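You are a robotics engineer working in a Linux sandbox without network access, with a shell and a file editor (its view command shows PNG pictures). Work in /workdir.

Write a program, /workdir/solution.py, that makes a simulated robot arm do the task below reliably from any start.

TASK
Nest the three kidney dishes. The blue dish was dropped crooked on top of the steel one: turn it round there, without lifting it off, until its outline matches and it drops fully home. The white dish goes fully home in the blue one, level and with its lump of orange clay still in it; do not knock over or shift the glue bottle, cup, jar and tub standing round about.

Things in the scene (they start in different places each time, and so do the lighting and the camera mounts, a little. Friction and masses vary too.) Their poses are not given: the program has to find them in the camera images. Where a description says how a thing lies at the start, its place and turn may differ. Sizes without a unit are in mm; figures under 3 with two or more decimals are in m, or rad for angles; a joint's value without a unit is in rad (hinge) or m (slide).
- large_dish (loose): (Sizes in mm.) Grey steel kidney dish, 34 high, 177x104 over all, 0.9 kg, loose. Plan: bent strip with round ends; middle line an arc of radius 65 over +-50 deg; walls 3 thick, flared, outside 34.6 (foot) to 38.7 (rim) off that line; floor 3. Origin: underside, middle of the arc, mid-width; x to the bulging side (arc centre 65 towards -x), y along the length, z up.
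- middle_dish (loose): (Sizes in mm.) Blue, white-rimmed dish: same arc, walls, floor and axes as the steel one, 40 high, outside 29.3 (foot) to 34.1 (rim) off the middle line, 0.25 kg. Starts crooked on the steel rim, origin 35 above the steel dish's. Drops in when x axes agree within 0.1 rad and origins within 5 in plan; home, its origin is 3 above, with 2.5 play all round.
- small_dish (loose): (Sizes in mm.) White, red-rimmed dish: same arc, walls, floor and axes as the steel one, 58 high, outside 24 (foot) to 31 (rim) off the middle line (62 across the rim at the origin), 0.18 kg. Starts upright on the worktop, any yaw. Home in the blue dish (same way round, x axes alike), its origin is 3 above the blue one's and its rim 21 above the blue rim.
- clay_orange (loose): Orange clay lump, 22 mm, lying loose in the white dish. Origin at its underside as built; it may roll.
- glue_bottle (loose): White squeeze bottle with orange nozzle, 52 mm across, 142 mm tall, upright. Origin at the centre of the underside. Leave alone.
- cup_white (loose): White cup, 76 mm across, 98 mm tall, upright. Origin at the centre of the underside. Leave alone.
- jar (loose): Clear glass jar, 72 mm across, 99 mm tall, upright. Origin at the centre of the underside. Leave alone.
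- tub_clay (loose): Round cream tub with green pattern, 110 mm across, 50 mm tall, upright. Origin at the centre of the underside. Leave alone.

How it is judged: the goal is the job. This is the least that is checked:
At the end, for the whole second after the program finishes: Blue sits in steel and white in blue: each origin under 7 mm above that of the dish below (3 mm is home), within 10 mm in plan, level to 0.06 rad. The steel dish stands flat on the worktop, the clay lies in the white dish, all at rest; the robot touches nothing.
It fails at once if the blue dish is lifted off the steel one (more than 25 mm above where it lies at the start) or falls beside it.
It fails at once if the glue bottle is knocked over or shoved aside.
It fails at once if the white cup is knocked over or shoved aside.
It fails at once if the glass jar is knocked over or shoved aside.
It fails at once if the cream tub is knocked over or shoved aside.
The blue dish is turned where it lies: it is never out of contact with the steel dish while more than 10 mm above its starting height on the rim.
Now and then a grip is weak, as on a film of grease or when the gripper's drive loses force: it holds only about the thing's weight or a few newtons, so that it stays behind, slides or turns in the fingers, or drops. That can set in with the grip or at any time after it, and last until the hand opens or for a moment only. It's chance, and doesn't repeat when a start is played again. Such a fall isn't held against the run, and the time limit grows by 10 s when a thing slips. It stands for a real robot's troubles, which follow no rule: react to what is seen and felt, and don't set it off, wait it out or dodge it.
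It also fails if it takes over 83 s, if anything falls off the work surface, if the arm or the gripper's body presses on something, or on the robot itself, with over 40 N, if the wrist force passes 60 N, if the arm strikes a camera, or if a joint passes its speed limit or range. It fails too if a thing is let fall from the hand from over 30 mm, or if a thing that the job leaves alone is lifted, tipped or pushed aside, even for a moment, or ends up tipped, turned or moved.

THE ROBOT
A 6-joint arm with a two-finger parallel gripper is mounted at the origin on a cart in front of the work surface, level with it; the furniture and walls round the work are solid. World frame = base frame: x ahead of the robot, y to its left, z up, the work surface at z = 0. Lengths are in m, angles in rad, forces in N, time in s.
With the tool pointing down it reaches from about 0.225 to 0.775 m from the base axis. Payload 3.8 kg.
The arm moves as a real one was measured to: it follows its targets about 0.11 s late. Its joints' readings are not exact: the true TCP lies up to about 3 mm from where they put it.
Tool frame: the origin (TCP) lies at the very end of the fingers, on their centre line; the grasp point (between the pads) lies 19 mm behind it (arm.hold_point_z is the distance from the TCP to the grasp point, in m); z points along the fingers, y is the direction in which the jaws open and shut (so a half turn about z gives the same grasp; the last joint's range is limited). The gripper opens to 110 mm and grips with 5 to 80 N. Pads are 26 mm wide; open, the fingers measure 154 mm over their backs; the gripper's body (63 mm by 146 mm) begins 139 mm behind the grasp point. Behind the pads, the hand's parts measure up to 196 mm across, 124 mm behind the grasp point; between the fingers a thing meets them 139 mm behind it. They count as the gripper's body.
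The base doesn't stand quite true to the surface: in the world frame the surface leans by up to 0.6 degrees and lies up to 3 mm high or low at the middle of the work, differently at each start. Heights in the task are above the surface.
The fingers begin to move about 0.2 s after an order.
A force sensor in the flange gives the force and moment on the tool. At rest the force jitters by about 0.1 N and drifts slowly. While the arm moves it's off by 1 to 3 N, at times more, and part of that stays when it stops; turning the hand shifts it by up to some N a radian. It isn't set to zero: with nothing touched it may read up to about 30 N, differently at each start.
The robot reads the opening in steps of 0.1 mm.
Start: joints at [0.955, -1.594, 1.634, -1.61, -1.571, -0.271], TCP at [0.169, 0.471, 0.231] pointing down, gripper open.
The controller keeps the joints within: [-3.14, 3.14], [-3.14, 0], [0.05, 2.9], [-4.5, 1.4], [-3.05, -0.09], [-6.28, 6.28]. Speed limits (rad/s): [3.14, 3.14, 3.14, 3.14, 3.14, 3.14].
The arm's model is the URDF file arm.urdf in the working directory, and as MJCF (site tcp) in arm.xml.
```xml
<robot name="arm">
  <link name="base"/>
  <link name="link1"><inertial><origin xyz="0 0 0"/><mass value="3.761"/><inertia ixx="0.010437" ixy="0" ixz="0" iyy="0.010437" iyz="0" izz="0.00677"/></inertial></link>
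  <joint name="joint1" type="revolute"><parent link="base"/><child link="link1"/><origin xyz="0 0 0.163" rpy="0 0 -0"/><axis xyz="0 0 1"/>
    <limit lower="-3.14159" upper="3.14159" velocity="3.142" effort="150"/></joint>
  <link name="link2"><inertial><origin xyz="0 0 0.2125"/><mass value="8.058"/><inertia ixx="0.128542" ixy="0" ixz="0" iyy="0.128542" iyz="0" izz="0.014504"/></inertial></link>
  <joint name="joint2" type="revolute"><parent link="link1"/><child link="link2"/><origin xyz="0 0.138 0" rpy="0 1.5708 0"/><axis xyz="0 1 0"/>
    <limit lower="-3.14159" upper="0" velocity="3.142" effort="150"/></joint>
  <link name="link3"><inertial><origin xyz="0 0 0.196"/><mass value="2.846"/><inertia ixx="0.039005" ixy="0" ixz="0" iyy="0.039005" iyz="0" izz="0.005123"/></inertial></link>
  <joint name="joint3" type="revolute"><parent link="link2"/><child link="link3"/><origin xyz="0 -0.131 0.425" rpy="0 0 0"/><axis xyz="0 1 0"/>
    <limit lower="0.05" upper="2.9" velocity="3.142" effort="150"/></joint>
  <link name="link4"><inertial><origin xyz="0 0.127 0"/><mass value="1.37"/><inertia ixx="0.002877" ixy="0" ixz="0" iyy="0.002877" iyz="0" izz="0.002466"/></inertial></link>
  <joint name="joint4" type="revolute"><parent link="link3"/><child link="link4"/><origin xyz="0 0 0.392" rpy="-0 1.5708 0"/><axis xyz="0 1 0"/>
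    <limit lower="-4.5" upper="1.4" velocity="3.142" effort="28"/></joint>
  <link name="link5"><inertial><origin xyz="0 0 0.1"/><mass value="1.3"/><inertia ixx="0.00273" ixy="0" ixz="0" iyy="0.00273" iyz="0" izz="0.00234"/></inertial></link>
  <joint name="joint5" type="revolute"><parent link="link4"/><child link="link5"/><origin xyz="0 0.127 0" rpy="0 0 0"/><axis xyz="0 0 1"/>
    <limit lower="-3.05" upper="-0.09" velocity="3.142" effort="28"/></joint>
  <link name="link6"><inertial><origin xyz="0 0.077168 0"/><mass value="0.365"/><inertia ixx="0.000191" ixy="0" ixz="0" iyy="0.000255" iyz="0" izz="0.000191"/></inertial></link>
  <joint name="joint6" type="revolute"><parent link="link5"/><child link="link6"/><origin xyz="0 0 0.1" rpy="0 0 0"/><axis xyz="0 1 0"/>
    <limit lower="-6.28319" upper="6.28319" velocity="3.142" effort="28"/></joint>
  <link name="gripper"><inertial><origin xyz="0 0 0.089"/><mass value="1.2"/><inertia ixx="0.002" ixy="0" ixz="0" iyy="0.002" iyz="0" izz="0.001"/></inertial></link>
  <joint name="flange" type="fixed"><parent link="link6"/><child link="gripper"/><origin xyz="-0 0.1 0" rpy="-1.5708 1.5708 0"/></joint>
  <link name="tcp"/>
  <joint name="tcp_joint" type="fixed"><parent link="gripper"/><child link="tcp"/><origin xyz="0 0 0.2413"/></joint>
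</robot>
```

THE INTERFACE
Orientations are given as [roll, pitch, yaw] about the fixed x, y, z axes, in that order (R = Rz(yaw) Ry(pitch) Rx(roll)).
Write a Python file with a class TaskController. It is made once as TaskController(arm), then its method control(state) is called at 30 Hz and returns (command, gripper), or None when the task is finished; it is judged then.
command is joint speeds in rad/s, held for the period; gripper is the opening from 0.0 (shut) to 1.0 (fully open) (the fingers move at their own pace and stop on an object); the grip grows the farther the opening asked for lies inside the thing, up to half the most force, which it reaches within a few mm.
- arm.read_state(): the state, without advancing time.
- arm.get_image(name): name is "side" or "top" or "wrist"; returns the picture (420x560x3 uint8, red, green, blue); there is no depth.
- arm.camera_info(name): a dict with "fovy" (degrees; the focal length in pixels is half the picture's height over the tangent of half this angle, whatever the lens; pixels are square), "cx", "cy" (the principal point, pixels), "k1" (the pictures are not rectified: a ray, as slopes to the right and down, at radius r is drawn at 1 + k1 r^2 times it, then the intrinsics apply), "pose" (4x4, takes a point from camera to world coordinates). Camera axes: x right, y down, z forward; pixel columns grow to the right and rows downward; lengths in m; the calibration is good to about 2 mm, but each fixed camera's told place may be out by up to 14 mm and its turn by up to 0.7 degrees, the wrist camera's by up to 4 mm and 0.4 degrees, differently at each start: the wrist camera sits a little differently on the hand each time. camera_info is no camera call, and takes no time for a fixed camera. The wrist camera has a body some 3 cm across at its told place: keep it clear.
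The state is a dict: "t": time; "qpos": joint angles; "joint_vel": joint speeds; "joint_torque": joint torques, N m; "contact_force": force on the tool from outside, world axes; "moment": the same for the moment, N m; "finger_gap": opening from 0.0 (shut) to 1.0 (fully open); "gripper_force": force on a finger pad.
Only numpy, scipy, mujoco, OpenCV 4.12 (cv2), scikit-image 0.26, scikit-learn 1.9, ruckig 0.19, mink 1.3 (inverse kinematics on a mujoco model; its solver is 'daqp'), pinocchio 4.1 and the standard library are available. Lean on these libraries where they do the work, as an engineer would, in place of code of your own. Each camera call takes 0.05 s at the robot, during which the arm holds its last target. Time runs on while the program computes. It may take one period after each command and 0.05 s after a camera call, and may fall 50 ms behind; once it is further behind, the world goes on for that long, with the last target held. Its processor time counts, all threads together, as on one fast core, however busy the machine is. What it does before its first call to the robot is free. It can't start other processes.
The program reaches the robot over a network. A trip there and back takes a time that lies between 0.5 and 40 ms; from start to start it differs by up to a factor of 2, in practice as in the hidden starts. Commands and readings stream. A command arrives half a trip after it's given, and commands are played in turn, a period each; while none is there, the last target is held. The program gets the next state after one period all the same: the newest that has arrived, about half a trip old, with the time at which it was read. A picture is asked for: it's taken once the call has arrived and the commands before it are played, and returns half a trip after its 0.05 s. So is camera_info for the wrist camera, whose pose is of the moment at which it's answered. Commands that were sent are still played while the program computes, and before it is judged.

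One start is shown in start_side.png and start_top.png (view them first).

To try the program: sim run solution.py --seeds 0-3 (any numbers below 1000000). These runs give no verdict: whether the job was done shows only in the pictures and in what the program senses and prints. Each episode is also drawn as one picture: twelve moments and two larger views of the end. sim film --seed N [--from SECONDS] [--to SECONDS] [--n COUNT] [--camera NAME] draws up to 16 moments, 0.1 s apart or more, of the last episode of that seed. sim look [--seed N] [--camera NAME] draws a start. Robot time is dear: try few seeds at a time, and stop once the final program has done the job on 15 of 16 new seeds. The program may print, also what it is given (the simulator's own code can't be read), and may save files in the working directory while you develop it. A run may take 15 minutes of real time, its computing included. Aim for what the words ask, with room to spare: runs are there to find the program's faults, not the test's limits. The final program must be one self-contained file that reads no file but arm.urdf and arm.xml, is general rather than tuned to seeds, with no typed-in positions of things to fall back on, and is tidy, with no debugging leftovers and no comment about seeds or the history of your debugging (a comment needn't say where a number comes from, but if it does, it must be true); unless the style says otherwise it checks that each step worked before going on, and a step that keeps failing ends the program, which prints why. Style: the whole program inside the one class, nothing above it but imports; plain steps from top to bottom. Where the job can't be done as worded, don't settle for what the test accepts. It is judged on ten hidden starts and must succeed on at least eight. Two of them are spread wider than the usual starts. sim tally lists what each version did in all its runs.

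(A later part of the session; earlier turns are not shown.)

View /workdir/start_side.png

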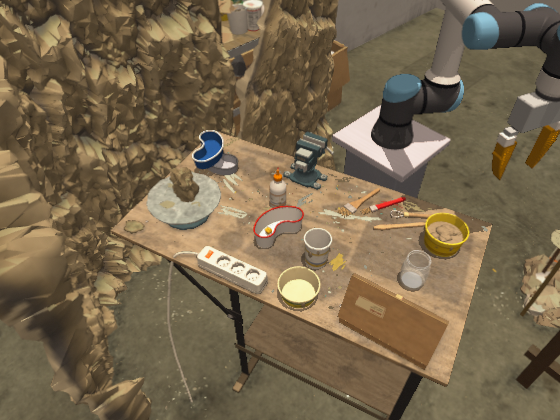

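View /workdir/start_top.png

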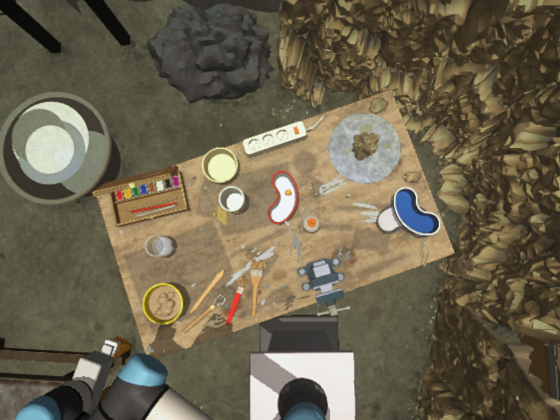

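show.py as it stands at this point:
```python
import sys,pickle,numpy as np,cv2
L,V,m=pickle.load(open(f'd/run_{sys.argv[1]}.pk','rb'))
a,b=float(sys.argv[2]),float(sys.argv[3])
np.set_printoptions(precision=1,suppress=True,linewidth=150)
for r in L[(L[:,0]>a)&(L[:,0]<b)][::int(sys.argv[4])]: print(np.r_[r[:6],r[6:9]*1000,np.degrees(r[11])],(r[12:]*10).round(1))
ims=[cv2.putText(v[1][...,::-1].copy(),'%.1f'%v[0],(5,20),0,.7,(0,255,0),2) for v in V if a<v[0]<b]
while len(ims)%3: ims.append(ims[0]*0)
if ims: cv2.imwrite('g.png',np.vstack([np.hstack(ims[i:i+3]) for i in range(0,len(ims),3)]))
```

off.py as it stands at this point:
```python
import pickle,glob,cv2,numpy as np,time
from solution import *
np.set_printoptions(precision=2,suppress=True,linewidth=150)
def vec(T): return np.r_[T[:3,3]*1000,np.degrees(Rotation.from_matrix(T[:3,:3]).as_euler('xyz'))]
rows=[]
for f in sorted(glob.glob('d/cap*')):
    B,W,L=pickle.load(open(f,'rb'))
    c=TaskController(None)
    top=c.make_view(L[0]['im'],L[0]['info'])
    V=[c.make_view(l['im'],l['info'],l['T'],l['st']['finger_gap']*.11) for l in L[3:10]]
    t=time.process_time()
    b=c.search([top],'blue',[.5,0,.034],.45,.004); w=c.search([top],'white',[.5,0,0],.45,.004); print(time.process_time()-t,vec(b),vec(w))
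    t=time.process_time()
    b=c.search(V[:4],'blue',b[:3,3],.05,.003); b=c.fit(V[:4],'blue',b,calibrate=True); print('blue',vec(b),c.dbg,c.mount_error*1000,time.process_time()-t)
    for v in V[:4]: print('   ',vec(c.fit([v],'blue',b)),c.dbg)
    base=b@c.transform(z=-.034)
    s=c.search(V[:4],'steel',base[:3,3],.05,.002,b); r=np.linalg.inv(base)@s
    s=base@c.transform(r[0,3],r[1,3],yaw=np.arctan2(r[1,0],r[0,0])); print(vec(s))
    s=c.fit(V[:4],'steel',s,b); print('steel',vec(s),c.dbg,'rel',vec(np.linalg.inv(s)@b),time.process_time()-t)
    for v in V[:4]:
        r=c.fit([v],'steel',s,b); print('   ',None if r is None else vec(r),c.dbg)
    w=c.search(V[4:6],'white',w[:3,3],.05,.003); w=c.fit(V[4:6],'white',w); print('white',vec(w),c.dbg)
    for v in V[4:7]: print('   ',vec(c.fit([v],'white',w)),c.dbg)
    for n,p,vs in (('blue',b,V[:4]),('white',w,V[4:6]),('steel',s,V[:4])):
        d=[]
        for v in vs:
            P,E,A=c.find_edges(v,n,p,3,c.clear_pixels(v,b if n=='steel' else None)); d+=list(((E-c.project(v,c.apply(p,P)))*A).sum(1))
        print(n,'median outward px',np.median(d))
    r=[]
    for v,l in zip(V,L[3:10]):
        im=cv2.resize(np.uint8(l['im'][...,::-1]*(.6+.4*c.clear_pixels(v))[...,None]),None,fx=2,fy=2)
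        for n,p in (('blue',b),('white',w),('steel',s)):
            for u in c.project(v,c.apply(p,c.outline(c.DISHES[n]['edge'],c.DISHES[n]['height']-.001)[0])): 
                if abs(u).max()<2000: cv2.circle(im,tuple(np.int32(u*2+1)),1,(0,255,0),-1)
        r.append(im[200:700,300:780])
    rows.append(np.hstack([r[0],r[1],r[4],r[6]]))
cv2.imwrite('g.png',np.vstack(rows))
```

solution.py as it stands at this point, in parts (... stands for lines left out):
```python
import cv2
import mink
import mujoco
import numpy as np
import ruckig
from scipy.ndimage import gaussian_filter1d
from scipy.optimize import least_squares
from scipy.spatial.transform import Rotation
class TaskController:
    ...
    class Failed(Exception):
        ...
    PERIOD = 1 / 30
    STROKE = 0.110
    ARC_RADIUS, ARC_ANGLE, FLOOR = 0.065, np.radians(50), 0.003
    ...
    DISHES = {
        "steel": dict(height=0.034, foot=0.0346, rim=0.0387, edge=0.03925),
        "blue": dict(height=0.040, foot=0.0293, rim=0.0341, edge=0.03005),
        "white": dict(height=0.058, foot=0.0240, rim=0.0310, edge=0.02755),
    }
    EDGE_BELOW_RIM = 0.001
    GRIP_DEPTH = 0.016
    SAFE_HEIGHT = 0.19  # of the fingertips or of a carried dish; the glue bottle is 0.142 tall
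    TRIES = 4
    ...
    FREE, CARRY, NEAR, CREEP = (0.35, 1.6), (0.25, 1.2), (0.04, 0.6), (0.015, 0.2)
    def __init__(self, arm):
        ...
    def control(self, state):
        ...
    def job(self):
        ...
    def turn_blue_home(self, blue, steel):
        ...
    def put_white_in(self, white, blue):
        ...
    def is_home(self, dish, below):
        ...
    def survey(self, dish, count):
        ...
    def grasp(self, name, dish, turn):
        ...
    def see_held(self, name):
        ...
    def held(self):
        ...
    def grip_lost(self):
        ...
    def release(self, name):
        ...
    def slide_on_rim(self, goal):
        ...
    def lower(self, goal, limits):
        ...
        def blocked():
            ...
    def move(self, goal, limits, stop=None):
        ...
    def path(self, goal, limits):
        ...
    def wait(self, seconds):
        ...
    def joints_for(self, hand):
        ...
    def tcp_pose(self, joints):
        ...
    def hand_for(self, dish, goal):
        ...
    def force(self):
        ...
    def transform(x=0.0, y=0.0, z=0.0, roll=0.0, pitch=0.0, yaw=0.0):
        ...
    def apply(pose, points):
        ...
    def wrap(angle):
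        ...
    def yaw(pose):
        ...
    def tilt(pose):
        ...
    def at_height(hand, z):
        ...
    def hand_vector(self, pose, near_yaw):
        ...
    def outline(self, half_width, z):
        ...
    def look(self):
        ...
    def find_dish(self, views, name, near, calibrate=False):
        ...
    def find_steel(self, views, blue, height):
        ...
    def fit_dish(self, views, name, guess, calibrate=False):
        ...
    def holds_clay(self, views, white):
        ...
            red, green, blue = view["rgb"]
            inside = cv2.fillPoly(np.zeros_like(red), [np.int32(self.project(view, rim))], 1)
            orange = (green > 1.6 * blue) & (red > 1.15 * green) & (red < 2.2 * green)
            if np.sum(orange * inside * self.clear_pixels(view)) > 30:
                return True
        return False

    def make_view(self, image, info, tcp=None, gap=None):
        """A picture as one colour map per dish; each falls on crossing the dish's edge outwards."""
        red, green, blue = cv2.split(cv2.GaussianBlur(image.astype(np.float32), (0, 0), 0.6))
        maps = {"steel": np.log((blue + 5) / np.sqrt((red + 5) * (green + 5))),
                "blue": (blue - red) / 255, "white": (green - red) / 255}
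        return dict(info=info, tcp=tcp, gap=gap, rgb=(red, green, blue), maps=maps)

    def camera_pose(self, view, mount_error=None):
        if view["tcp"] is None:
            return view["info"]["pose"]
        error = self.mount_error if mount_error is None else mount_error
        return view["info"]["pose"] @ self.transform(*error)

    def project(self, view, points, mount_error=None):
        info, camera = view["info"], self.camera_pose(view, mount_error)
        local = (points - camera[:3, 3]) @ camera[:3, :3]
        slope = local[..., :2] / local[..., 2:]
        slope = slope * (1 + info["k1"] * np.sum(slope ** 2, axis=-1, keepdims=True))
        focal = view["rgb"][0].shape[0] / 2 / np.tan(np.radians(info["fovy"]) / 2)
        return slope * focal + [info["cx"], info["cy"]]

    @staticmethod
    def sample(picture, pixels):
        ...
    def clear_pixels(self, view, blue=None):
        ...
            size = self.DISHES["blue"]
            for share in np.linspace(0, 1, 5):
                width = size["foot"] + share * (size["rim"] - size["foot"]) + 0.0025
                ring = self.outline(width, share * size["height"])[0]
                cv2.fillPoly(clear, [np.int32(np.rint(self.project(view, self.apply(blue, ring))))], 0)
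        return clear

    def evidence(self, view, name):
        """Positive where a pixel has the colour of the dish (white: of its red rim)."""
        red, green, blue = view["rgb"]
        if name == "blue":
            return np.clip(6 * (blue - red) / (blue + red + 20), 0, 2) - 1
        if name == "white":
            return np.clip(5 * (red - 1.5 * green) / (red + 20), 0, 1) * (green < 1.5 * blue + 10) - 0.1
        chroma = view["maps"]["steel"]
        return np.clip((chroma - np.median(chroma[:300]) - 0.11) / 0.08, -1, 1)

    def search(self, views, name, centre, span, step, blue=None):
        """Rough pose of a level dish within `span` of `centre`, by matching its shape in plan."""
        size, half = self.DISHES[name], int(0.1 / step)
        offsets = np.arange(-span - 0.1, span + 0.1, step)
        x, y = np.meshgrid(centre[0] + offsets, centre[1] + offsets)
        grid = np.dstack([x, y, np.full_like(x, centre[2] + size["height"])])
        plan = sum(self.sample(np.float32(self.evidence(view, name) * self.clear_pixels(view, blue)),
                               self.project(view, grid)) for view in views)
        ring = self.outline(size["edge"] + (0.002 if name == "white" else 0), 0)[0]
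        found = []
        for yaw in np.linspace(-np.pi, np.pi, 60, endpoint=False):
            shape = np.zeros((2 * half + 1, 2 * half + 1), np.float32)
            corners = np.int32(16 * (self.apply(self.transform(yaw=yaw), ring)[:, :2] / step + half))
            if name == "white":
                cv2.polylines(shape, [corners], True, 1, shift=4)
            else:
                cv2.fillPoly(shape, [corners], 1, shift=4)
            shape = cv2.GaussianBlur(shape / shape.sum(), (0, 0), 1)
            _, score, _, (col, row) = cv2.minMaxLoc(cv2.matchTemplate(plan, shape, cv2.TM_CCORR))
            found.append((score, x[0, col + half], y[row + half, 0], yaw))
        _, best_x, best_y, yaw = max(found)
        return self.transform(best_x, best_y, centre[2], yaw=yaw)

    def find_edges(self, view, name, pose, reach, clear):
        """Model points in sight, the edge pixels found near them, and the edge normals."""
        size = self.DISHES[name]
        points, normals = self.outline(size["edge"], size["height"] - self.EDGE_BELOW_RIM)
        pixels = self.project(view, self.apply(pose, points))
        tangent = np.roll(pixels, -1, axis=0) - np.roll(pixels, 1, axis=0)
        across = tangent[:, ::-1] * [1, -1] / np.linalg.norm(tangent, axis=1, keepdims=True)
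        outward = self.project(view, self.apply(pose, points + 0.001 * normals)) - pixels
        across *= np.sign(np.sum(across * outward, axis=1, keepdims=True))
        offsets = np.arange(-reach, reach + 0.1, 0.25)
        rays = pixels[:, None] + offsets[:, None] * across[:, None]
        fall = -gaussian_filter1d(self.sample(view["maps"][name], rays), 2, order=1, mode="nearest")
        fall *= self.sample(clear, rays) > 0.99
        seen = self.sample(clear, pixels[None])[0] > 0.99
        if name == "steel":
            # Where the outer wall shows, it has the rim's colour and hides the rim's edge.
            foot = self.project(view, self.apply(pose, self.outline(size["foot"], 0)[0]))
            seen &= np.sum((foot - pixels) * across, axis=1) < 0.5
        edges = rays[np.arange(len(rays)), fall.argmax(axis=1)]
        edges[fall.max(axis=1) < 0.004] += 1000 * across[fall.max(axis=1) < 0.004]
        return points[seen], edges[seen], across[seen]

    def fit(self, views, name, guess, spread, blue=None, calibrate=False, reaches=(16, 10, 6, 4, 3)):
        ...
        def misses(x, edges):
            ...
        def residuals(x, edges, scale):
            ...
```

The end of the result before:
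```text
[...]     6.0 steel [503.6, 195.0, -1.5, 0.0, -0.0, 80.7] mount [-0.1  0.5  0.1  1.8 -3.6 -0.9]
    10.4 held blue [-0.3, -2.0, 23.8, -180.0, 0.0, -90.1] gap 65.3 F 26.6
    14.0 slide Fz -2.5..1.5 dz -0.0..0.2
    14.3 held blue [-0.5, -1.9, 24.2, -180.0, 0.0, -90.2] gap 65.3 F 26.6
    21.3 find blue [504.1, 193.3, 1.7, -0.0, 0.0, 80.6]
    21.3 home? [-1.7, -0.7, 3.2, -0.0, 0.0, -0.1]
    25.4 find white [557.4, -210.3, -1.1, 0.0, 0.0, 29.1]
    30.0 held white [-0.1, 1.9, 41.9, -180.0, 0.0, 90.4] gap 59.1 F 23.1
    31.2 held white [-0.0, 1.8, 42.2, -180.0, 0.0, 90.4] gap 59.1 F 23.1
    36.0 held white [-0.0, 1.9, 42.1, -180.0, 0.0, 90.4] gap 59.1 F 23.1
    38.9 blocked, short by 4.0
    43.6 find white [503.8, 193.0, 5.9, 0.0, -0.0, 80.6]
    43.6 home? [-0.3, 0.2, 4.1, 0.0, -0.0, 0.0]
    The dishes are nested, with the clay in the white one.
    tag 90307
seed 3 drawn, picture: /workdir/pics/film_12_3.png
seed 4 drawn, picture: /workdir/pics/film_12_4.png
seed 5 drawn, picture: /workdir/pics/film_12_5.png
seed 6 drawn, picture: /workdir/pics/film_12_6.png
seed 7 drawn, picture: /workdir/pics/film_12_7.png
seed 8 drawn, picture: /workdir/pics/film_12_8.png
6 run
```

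```bash
cd /workdir; python show.py 63805 0.5 33 1000; python show.py 63805 16 19 3 >/tmp/o; cat /tmp/o; python show.py 63805 0.5 33 1000
```

View /workdir/g.png

View /workdir/pics/film_12_5.png

```text
[   0.5   -5.6    1.7   -1.4  110.     0.   183.3  438.4  229.2 -109.8] [2.1 2.5 0.6]
[  16.    -5.4    4.3   -4.3   65.3   27.4  478.6 -191.7   49.2 -167.9] [1.7 1.9 0.8]
[  16.1   -5.6    4.3   -4.4   65.3   27.4  478.6 -191.7   47.7 -167.9] [1.8 1.9 0.8]
[  16.2   -6.4    4.4   -4.5   65.3   27.4  478.6 -191.7   46.2 -167.9] [1.7 2.  0.9]
[  16.3   -5.6    4.    -4.6   65.3   27.4  478.6 -191.7   44.7 -167.9] [1.6 2.  0.8]
[  16.4   -5.8    4.3   -4.2   65.3   27.4  478.6 -191.7   43.2 -167.9] [1.7 2.  0.8]
[  16.5   -5.4    4.4   -4.4   65.3   27.4  478.6 -191.7   41.7 -167.9] [1.8 1.8 0.8]
[  16.6   -5.     4.5   -4.3   65.3   27.4  478.6 -191.7   40.2 -167.9] [1.7 1.8 0.8]
[  16.7   -5.3    4.3   -4.3   65.3   27.3  478.6 -191.7   38.7 -167.9] [0.7 1.2 0.9]
[  16.8   -5.1    3.6   -4.    65.3   27.3  478.6 -191.7   37.4 -167.9] [-0.5  0.5  1. ]
[  16.9   -4.8    3.3   -3.8   65.3   27.2  478.6 -191.7   36.5 -167.9] [-1.8 -0.2  1. ]
[  17.    -4.5    3.    -3.7   65.3   27.2  478.6 -191.7   36.  -167.9] [-2.8 -0.8  1.1]
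[  17.1   -4.8    2.8   -3.8   65.3   27.2  478.6 -191.7   35.9 -167.9] [-3.4 -1.1  1.1]
[  17.2   -4.8    2.9   -3.6   65.3   27.2  478.6 -191.7   35.9 -167.9] [-3.5 -1.1  1.2]
[  17.3   -4.9    3.    -3.9   65.3   27.2  478.6 -191.7   35.9 -167.9] [-3.4 -1.1  1.1]
[  17.4   -6.5    7.3    0.3   68.4   13.4  478.6 -191.7   35.9 -167.9] [8.4 3.2 1. ]
[  17.5   -5.6    5.3   -1.2   88.4    0.   478.6 -191.7   35.9 -167.9] [2.1 1.9 0.9]
[  17.6   -4.9    2.1   -0.9   91.7    1.   478.6 -191.7   35.9 -167.9] [-5.9  0.6  0.8]
[  17.7   -4.6    2.2   -0.7   92.1    1.2  478.6 -191.7   35.9 -167.9] [-6.8  0.4  0.9]
[  17.8   -4.7    2.2   -0.8   92.2    1.2  478.6 -191.7   36.1 -167.9] [-6.9  0.4  0.8]
[  17.9   -4.8    2.6   -1.2   92.2    1.1  478.6 -191.7   39.3 -167.9] [-6.   0.   0.7]
[  18.    -5.3    4.6   -2.1   92.2    0.   478.6 -191.7   47.6 -167.9] [1.5 1.7 0.7]
[  18.1   -5.1    4.5   -1.9   92.2    0.   478.6 -191.7   57.4 -167.9] [1.4 1.7 0.8]
[  18.2   -4.7    4.4   -1.9   92.2    0.   478.6 -191.7   64.2 -167.9] [1.3 1.7 0.8]
[  18.3   -4.7    4.2   -1.9   92.2    0.   478.6 -191.7   65.9 -167.9] [1.2 1.5 0.8]
[  18.4   -5.5    4.4   -1.2   92.2    0.   478.6 -191.7   66.3 -167.9] [1.4 1.6 0.7]
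[  18.5   -4.9    4.2   -1.8   92.2    0.   478.6 -191.7   71.1 -167.9] [1.3 1.7 0.8]
[  18.6   -5.5    4.7   -2.6   95.2    0.   478.6 -191.7   85.4 -167.9] [1.4 1.7 0.8]
[  18.7   -5.2    4.5   -3.   108.1    0.   478.6 -191.7  109.2 -167.9] [1.5 1.8 0.8]
[  18.8   -5.     4.3   -3.   109.8    0.   478.6 -191.7  137.5 -167.9] [1.4 1.7 0.9]
[  18.9   -5.1    4.6   -1.5  110.     0.   478.6 -191.7  163.5 -167.9] [1.4 1.6 0.8]
[   0.5   -5.6    1.7   -1.4  110.     0.   183.3  438.4  229.2 -109.8] [2.1 2.5 0.6]
```

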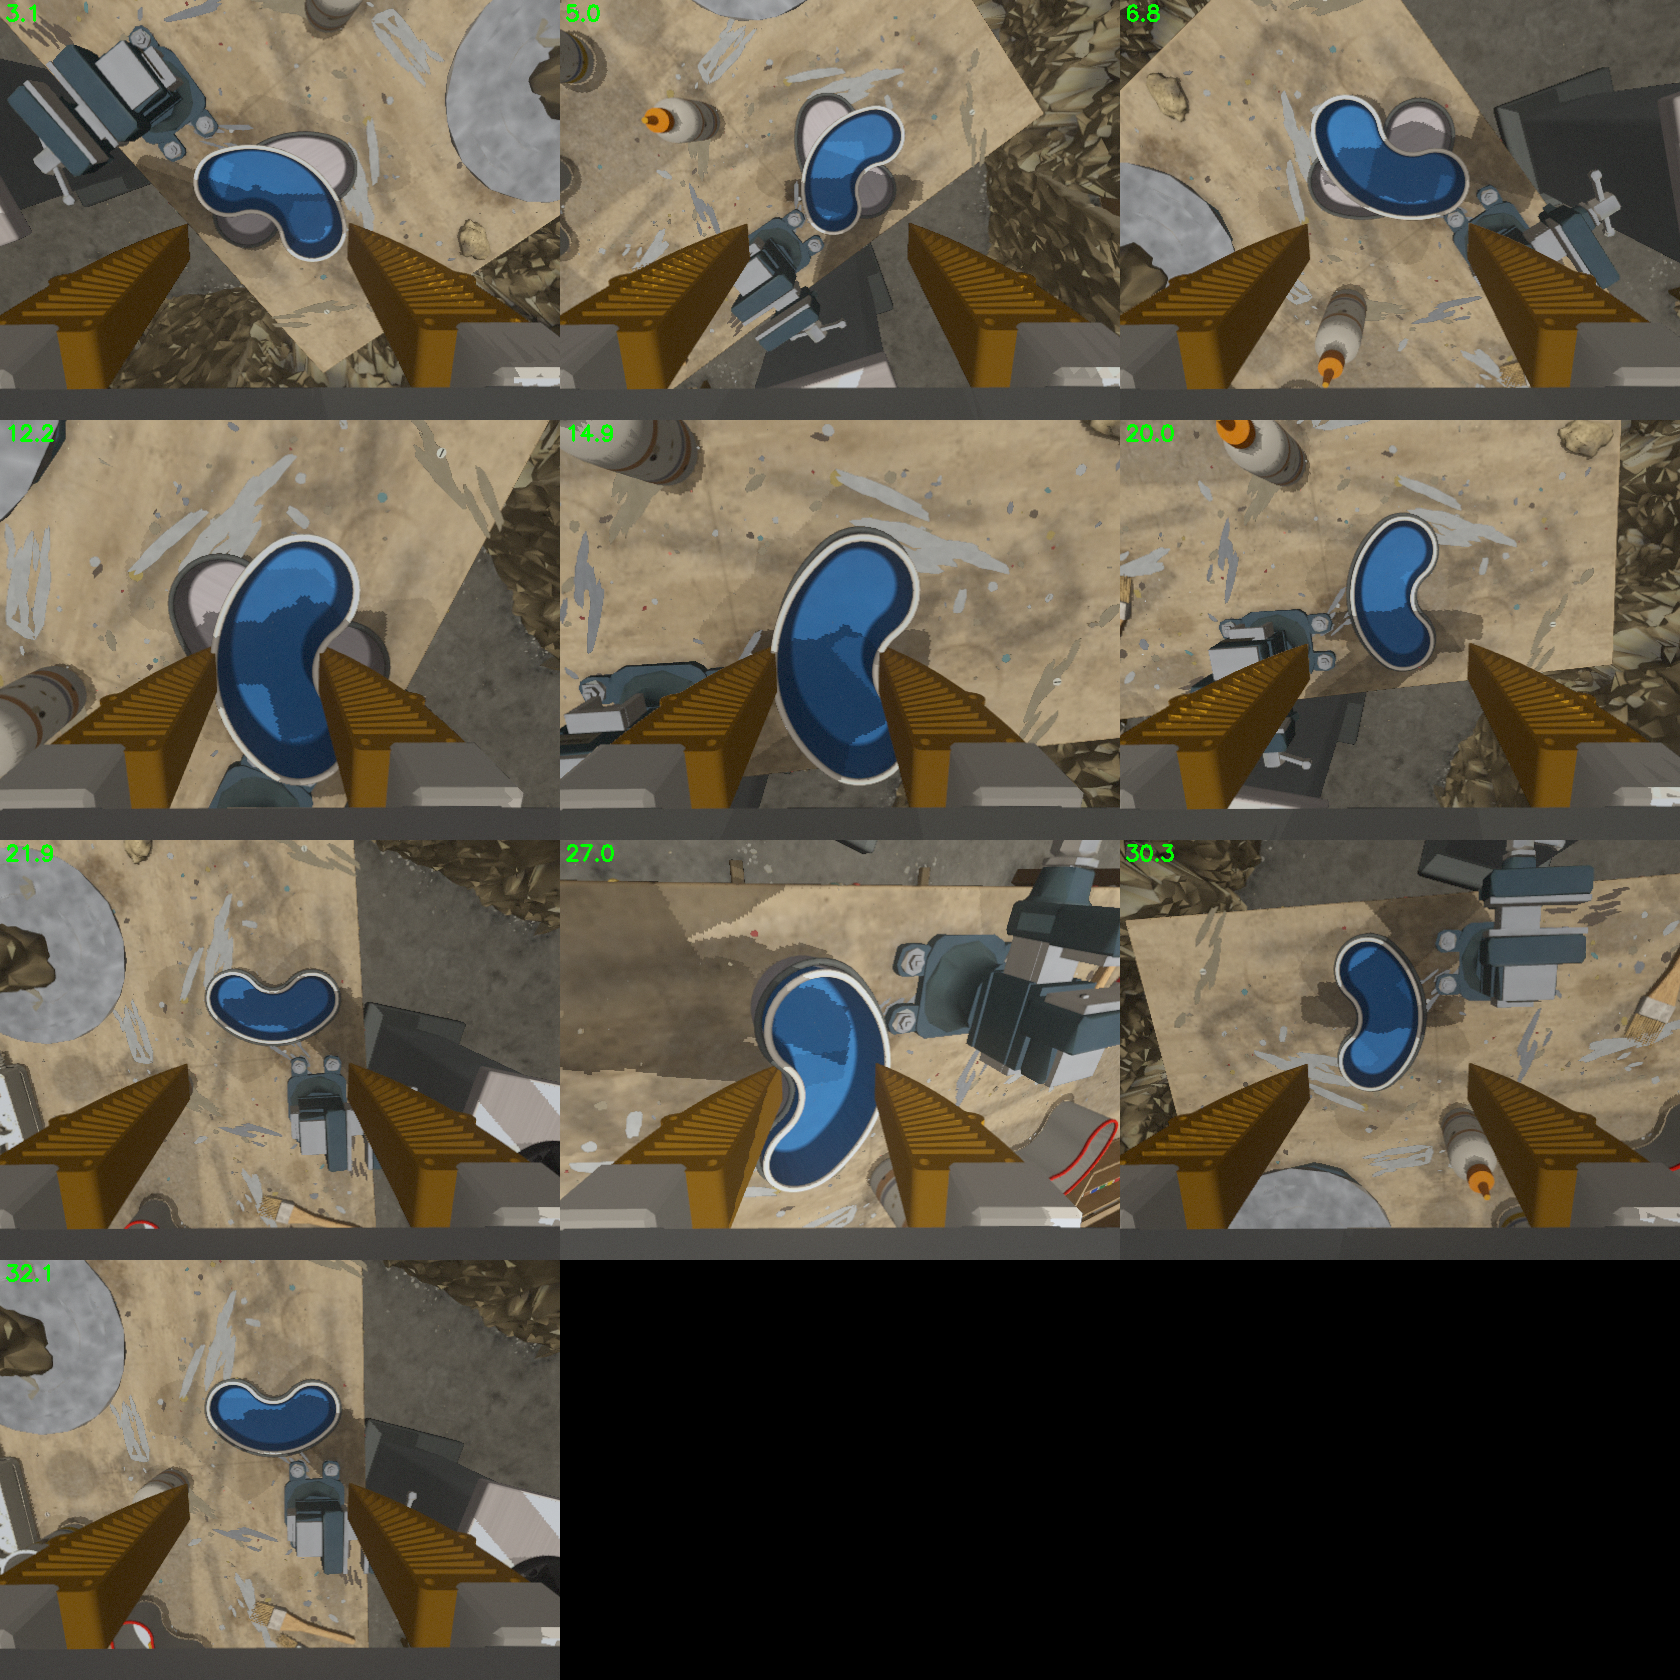

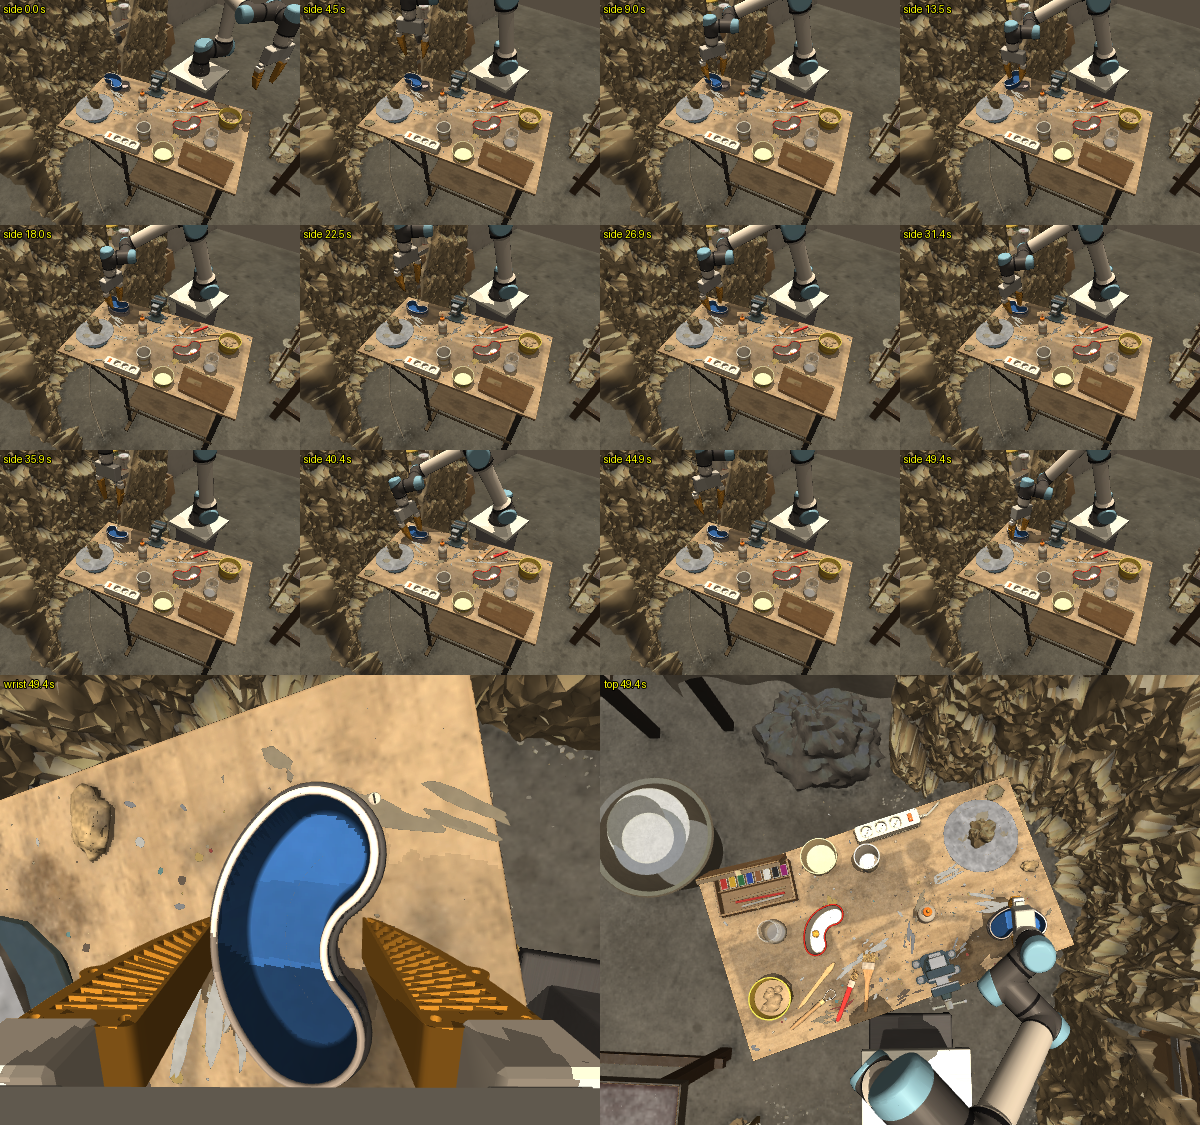

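```bash
cd /workdir; cat > t1.py <<'E'

class TaskController(TaskController):
    def job(s):
        o = s.make_view(s.arm.get_image("top"), s.arm.camera_info("top"))
        w = s.search([o], "white", [0.5, 0, 0], 0.45, 0.004)
        v = yield from s.survey(w,3)
        w = s.find_dish(v,'white',w,calibrate=True); print('mount',s.mount_error*1e3)
        yaw=s.yaw(w)+np.pi/2
        yaw=s.hand[5]+s.wrap(2*(yaw-s.hand[5]))/2
        for op,pt,z0 in ((.0,(-.06,0,0),0),(.06,(-.002,0,0),.058),(.054,(-.002,0,0),.058)):
            s.opening=op; p=s.apply(w,np.array(pt))
            yield from s.move([p[0],p[1],.1,np.pi,0,yaw],s.CARRY); yield from s.wait(.5)
            yield from s.move([p[0],p[1],p[2]+z0+.012,np.pi,0,yaw],s.CARRY); yield from s.wait(.5)
            f=s.force(); out=[]
            for k in range(24):
                yield from s.move(s.hand-[0,0,.001,0,0,0],s.CREEP); yield from s.wait(.1)
                d=s.force()-f; out.append((round((s.tcp_pose(s.state['qpos'])[2,3]-p[2]-z0)*1e3,1),round(float(d[2]),1),round(float(np.hypot(*d[:2])),1)))
                if np.linalg.norm(d)>6: break
            print(op,[tuple(map(float,o)) for o in out])
            yield from s.move(s.at_height(s.hand,.1),s.CARRY)
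E
cat solution.py devtail.py t1.py > dev.py; sim run dev.py --seeds 2,4
```

```bash
cd /workdir; python - <<'E'
import pickle,glob,cv2,numpy as np
r=[]
for f in ['63805','80833','38362','67456']:
    L,V,m=pickle.load(open(f'd/run_{f}.pk','rb'))
    im=V[2][1][...,::-1]
    r.append(cv2.resize(im[215:305,150:390],None,fx=4,fy=4,interpolation=cv2.INTER_CUBIC))
cv2.imwrite('g.png',np.vstack([np.hstack(r[:2]),np.hstack(r[2:])]))
E
```

View /workdir/g.png

```text
seed 2: ran (36.18 s, 0.3 s of it while the program computed)
  peaks (forces smoothed over 0.04 s; joint_speed as a share of its limit): {'wrist_N': 8.2, 'joint_speed': 0.52}
  printed:
    7.1 find white [581.4, -271.3, -5.0, -0.0, 0.0, -153.8]
    mount [-2.19793044 -1.10071441 -0.33417395  1.36116687 -2.83645374 -0.09336092]
    0.0 [(11.0, 0.2, 0.3), (10.1, 0.5, 0.9), (9.1, 1.2, 1.3), (8.2, 2.2, 1.8), (7.3, 3.8, 3.3), (6.4, 5.1, 4.7)]
    0.06 [(11.0, 0.3, 0.2), (10.0, -0.1, 0.4), (9.0, 0.3, 0.6), (8.0, 0.2, 0.3), (7.0, 0.1, 0.4), (6.0, -0.1, 0.3), (5.0, -0.3, 0.4), (4.0, -0.2, 0.0), (3.0, -0.1, 0.4), (2.0, 0.3, 0.2), (1.2, 2.1, 0.4), (0.5, 6.7, 1.5)]
    0.054 [(11.0, 0.2, 0.2), (10.0, 0.1, 0.7), (9.0, 0.2, 0.7), (8.0, 0.5, 0.7), (7.0, 0.5, 0.3), (6.0, 0.4, 0.6), (5.0, 0.4, 0.5), (4.0, -0.0, 0.9), (3.0, 0.0, 1.0), (2.0, 0.1, 1.1), (1.3, 3.1, 1.5), (0.7, 7.7, 2.4)]
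    tag 50530
seed 4: ran (42.55 s, 0.23 s of it while the program computed)
  peaks (forces smoothed over 0.04 s; joint_speed as a share of its limit): {'wrist_N': 9.16, 'joint_speed': 0.52}
  printed:
    5.9 find white [571.1, 228.6, -2.3, 0.0, 0.0, 58.3]
    mount [-1.54042301  1.9049949   0.46192985  1.22015327 -0.48481625  0.20112036]
    0.0 [(11.0, 0.0, 0.5), (10.0, -0.0, 0.3), (9.0, 0.6, 0.4), (8.1, 0.9, 0.6), (7.1, 0.6, 0.2), (6.1, 0.9, 0.5), (5.1, 0.7, 0.4), (4.3, 5.9, 1.9)]
    0.06 [(11.0, 0.0, 0.3), (10.0, 0.2, 0.3), (9.0, 0.2, 0.3), (8.0, -0.1, 0.3), (7.0, 0.4, 0.1), (6.0, 0.4, 0.3), (5.0, 0.7, 0.5), (4.1, 1.5, 0.6), (3.4, 5.3, 1.1), (2.9, 9.3, 2.1)]
    0.054 [(11.0, -0.3, 0.2), (10.0, -0.0, 0.3), (9.0, -0.2, 0.2), (8.0, -0.1, 0.5), (7.0, -0.0, 0.3), (6.0, -0.3, 0.6), (5.0, -0.6, 0.7), (4.1, 0.8, 0.9), (3.4, 3.5, 1.1), (2.0, -0.3, 1.2), (1.0, -0.3, 0.9), (0.0, -0.2, 1.0), (-1.0, -0.2, 1.1), (-2.0, -0.2, 1.0), (-2.9, 0.1, 1.3), (-3.9, 0.8, 1.9), (-4.9, 0.5, 1.0), (-5.9, 0.6, 1.3), (-6.9, 0.7, 1.2), (-7.9, 0.1, 1.0), (-8.9, 0.6, 0.9), (-9.9, 0.7, 1.1), (-10.9, 0.5, 1.0), (-11.9, 0.6, 1.5)]
    tag 63805
seed 2 drawn, picture: /workdir/pics/film_14_2.png
seed 4 drawn, picture: /workdir/pics/film_14_4.png
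2 run
```

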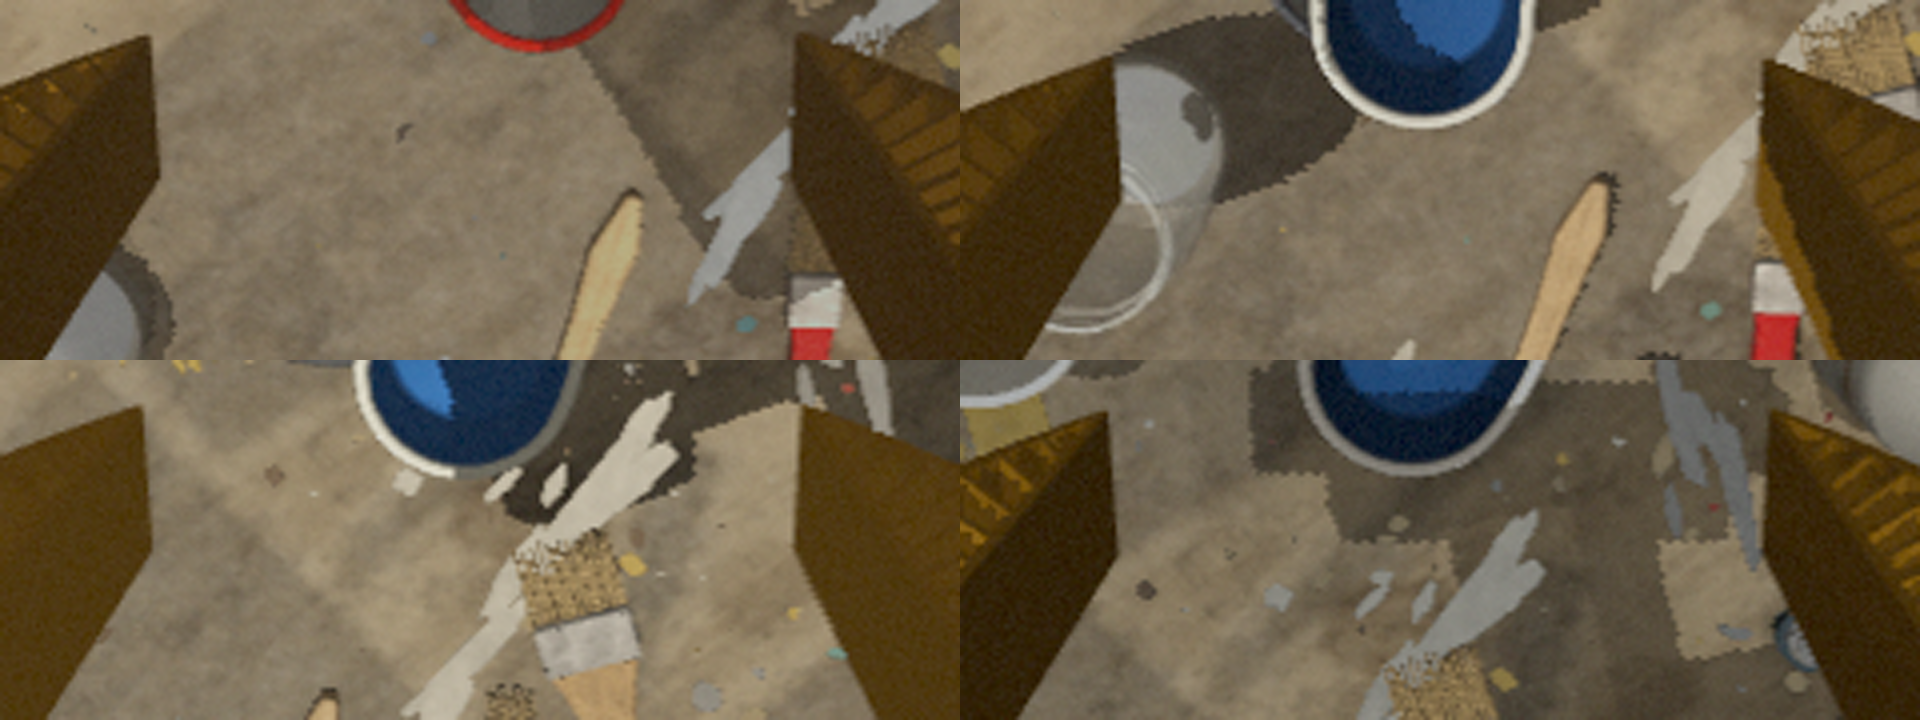

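```bash
cd /workdir; python - <<'E'
s=open('solution.py').read()
s=s.replace('"blue": (blue - red) / 255','"blue": (0.35 * blue - red) / 255')
a=s.index("        fall *= self.sample(clear, rays)"); b=s.index("        seen = self.sample(clear")
s=s[:a]+'''        # Only an edge with the right colour beside it counts: inside it, or outside for the red rim.
        beside = rays + (1.5 if name == "white" else -2.5) * across[:, None]
        fall *= (self.sample(view["evidence"][name], beside) > 0) & (self.sample(clear, rays) > 0.99)
'''+s[b:]
a=s.index("    def make_view"); b=s.index("    def camera_pose")
s=s[:a]+'''    def make_view(self, image, info, tcp=None, gap=None):
        """A picture with two colour maps per dish.

        "evidence" is positive on the dish's colour (white dish: on its red rim);
        "contrast" falls on crossing the tracked edge outwards, in light or shade.
        """
        red, green, blue = cv2.split(cv2.GaussianBlur(image.astype(np.float32), (0, 0), 0.6))
        coolness = np.log((blue + 5) / np.sqrt((red + 5) * (green + 5)))
        evidence = {
            "steel": np.clip((coolness - np.median(coolness[:300]) - 0.11) / 0.08, -1, 1),
            "blue": np.clip(6 * (blue - red) / (blue + red + 20), 0, 2) - 1,
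            "white": np.clip(5 * (red - 1.5 * green) / (red + 20), 0, 1) * (green < 1.5 * blue + 10) - 0.1,
        }
        contrast = {"steel": coolness, "blue": (0.35 * blue - red) / 255, "white": (green - red) / 255}
        return dict(info=info, tcp=tcp, gap=gap, rgb=(red, green, blue), evidence=evidence, contrast=contrast)

'''+s[b:]
a=s.index("    def evidence("); b=s.index("    def search(")
s=s[:a]+s[b:]
s=s.replace('np.float32(self.evidence(view, name) * self.clear_pixels(view, blue))','view["evidence"][name] * self.clear_pixels(view, blue)').replace('view["maps"]','view["contrast"]')
open('solution.py','w').write(s)
E
cat > off3.py <<'E'
exec(open('off.py').read().split('rows=[]')[0].replace('from solution import *','exec(open("solution.py").read().replace("        return pose if agree","        self.dbg=(int(agree.sum()),round(float(agree.mean()),2),round(float(misses(x,edges)[agree].std()),2))\\n        return pose if agree"))'))
import sys
FREE=[.02,.02,.02,.1,.1,.3]
def width(c,vs,n,p):
    D=[]
    for v in vs:
        P,E,A=c.find_edges(v,n,p,3,c.clear_pixels(v))
        O,N=c.outline(c.DISHES[n]['edge'],c.DISHES[n]['height']-c.EDGE_BELOW_RIM)
        N=N[np.linalg.norm(P[:,None]-O,axis=2).argmin(1)]
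        ok=abs(((E-c.project(v,c.apply(p,P)))*A).sum(1))<1.2
        D.append((v,P[ok],N[ok],E[ok],A[ok]))
    f=lambda x:np.concatenate([((c.project(v,c.apply(p@c.transform(*x[:6]),P+N*x[6]))-E)*A).sum(1) for v,P,N,E,A in D])
    return round(least_squares(f,np.zeros(7),x_scale=.001).x[6]*1e3,2)
for f in sys.argv[1:]:
    L,V,m=pickle.load(open(f'd/run_{f}.pk','rb')); c=TaskController(None); print('==',f)
    V=[c.make_view(*v[1:]) for v in V]
    b=c.search(V[:1],'blue',[.5,0,.034],.45,.004); w=c.search(V[:1],'white',[.5,0,0],.45,.004)
    def F(vs,n,g,**k):
        g=c.search(vs,n,g[:3,3],.06,.003); r=c.fit(vs,n,g,FREE,**k); print(n,len(vs),None if r is None else (vec(r),width(c,vs,n,r)),c.dbg); return r
    b=F(V[1:4],'blue',b,calibrate=True); s=c.find_steel(V[1:4],b,b[2,3]-.034); print('steel',vec(s),c.dbg)
    F(V[4:5],'blue',b); F(V[5:6],'blue',b); b=F(V[6:8],'blue',s); s2=c.find_steel(V[6:8],b,s[2,3]); print('steel2',None if s2 is None else vec(s2),c.dbg)
    if f!='63805': F(V[8:10],'white',w); F(V[10:11],'white',w); F(V[-2:],'white',b)
E
python off3.py 80833 38362 67456 18977 90307; ls d
```

```text
== 80833
blue 3 (array([543.95, 230.23,  34.28,   0.47,  -0.31,  21.34]), np.float64(0.11)) (357, 1.0, 0.18)
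steel [ 538.4   227.22    0.26   -0.     -0.   -141.29] (173, 1.0, 0.26)
blue 1 (array([544.84, 230.06,  33.73,  -0.45,  -0.69,  21.21]), np.float64(0.45)) (76, 1.0, 0.13)
blue 1 (array([ 538.1 ,  227.15,   33.46,   -0.63,   -0.54, -141.06]), np.float64(0.63)) (75, 1.0, 0.13)
blue 2 (array([ 540.44,  228.38,    3.09,   -0.28,    0.89, -140.96]), np.float64(0.19)) (240, 1.0, 0.18)
steel2 [ 539.26  226.64    0.26   -0.      0.   -140.68] (112, 0.99, 0.21)
white 2 (array([ 580.63, -271.6 ,   -3.71,    0.02,   -1.06, -153.9 ]), np.float64(-0.14)) (240, 1.0, 0.15)
white 1 (array([ 580.68, -270.98,   -5.59,   -0.5 ,   -0.27, -153.53]), np.float64(-0.45)) (78, 1.0, 0.14)
white 2 (array([ 541.12,  228.58,    6.06,    0.25,    0.81, -140.92]), np.float64(-0.12)) (240, 1.0, 0.16)
== 38362
blue 3 (array([580.  , 116.24,  33.4 ,   0.78,  -0.  , -82.63]), np.float64(0.07)) (359, 1.0, 0.18)
steel [ 569.7   117.31   -0.65    0.     -0.   -160.34] (183, 0.98, 0.26)
blue 1 (array([579.69, 116.68,  32.73,  -0.25,   0.35, -82.47]), np.float64(0.49)) (76, 1.0, 0.19)
blue 1 (array([ 569.43,  117.46,   32.66,   -0.47,   -0.45, -160.24]), np.float64(1.28)) (76, 1.0, 0.2)
blue 2 (array([ 572.06,  117.64,    2.32,    0.38,    1.04, -160.34]), np.float64(0.16)) (240, 1.0, 0.15)
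steel2 [ 570.23  117.1    -0.65   -0.      0.   -160.32] (121, 1.0, 0.21)
white 2 (array([ 477.96, -325.62,   -4.68,   -0.83,    0.88,    1.1 ]), np.float64(-0.22)) (240, 1.0, 0.17)
white 1 (array([ 478.73, -324.82,   -5.37,    0.25,   -0.77,    0.84]), np.float64(-0.05)) (76, 1.0, 0.13)
white 2 (array([ 570.57,  116.95,    5.15,    0.29,   -0.89, -160.3 ]), np.float64(-0.17)) (240, 1.0, 0.17)
== 67456
blue 3 (array([606.66,  58.91,  39.24,  -0.43,  -0.28, -97.52]), np.float64(0.09)) (357, 1.0, 0.18)
steel [ 597.25   46.63    5.19   -0.     -0.   -151.13] (187, 0.98, 0.33)
blue 1 (array([606.53,  59.  ,  39.03,  -1.42,  -0.54, -97.06]), np.float64(0.61)) (76, 1.0, 0.14)
blue 1 (array([ 597.47,   46.54,   37.6 ,   -1.2 ,   -0.11, -151.07]), np.float64(0.64)) (76, 1.0, 0.12)
blue 2 (array([ 599.39,   47.5 ,    8.07,   -0.79,    0.55, -151.21]), np.float64(0.19)) (240, 1.0, 0.16)
steel2 [ 598.08   46.19    5.18   -0.      0.   -151.08] (121, 0.98, 0.25)
white 2 (array([ 475.1 , -260.42,    4.02,    0.07,    0.33,   52.58]), np.float64(-0.05)) (240, 1.0, 0.15)
white 1 (array([ 474.23, -260.72,    3.13,    0.59,    0.12,   52.29]), np.float64(0.06)) (76, 1.0, 0.14)
white 2 (array([ 599.35,   48.26,   11.44,   -1.21,    0.19, -151.54]), np.float64(-0.21)) (240, 1.0, 0.18)
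== 18977
blue 3 (array([ 527.56, -225.31,   34.23,   -0.62,   -1.3 ,  152.57]), np.float64(0.09)) (360, 1.0, 0.18)
steel [ 533.35 -219.14    0.21   -0.     -0.     34.44] (169, 0.93, 0.33)
blue 1 (array([ 527.71, -226.36,   33.63,    0.25,    0.01,  152.74]), np.float64(0.3)) (78, 1.0, 0.17)
blue 1 (array([ 533.27, -217.77,   33.06,    0.29,   -0.37,   35.19]), np.float64(0.62)) (77, 0.99, 0.23)
blue 2 (array([ 532.81, -218.71,    3.63,    0.23,   -1.17,   35.81]), np.float64(0.06)) (240, 1.0, 0.18)
steel2 [ 533.19 -218.37    0.2     0.      0.     35.52] (119, 0.94, 0.27)
white 2 (array([534.32, 225.82,   2.92,   0.15,  -1.26, -39.34]), np.float64(-0.24)) (240, 1.0, 0.17)
white 1 (array([533.79, 227.45,   1.03,   0.82,   0.26, -39.11]), np.float64(-0.83)) (76, 1.0, 0.21)
white 2 (array([ 531.7 , -219.6 ,    5.8 ,   -0.13,   -1.12,   35.67]), np.float64(-0.07)) (240, 1.0, 0.13)
== 90307
blue 3 (array([505.99, 186.11,  34.76,   0.05,  -0.98, 179.77]), np.float64(0.06)) (360, 1.0, 0.16)
steel [503.33 194.77   0.72  -0.    -0.    80.81] (161, 0.85, 0.38)
blue 1 (array([506.02, 185.42,  34.96,   1.03,  -0.98, 179.37]), np.float64(0.42)) (78, 1.0, 0.16)
blue 1 (array([503.31, 195.17,  33.89,   0.73,  -0.31,  80.37]), np.float64(0.52)) (78, 1.0, 0.16)
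blue 2 (array([503.91, 194.06,   4.61,   0.56,  -1.01,  80.44]), np.float64(0.09)) (240, 1.0, 0.14)
steel2 [503.64 194.75   0.72   0.     0.    81.03] (101, 0.86, 0.26)
white 2 (array([ 557.53, -210.45,   -0.26,   -0.38,   -0.07,   29.11]), np.float64(-0.13)) (239, 1.0, 0.14)
white 1 (array([ 557.25, -209.94,   -1.3 ,    0.27,   -0.09,   28.61]), np.float64(-0.05)) (75, 1.0, 0.19)
white 2 (array([503.94, 194.43,   7.19,  -0.11,  -1.62,  80.73]), np.float64(-0.13)) (240, 1.0, 0.14)
cap_511_-338.pk
cap_556_240.pk
cap_580_108.pk
run_18977.pk
run_38362.pk
run_50530.pk
run_63805.pk
run_67456.pk
run_80833.pk
run_90307.pk
```

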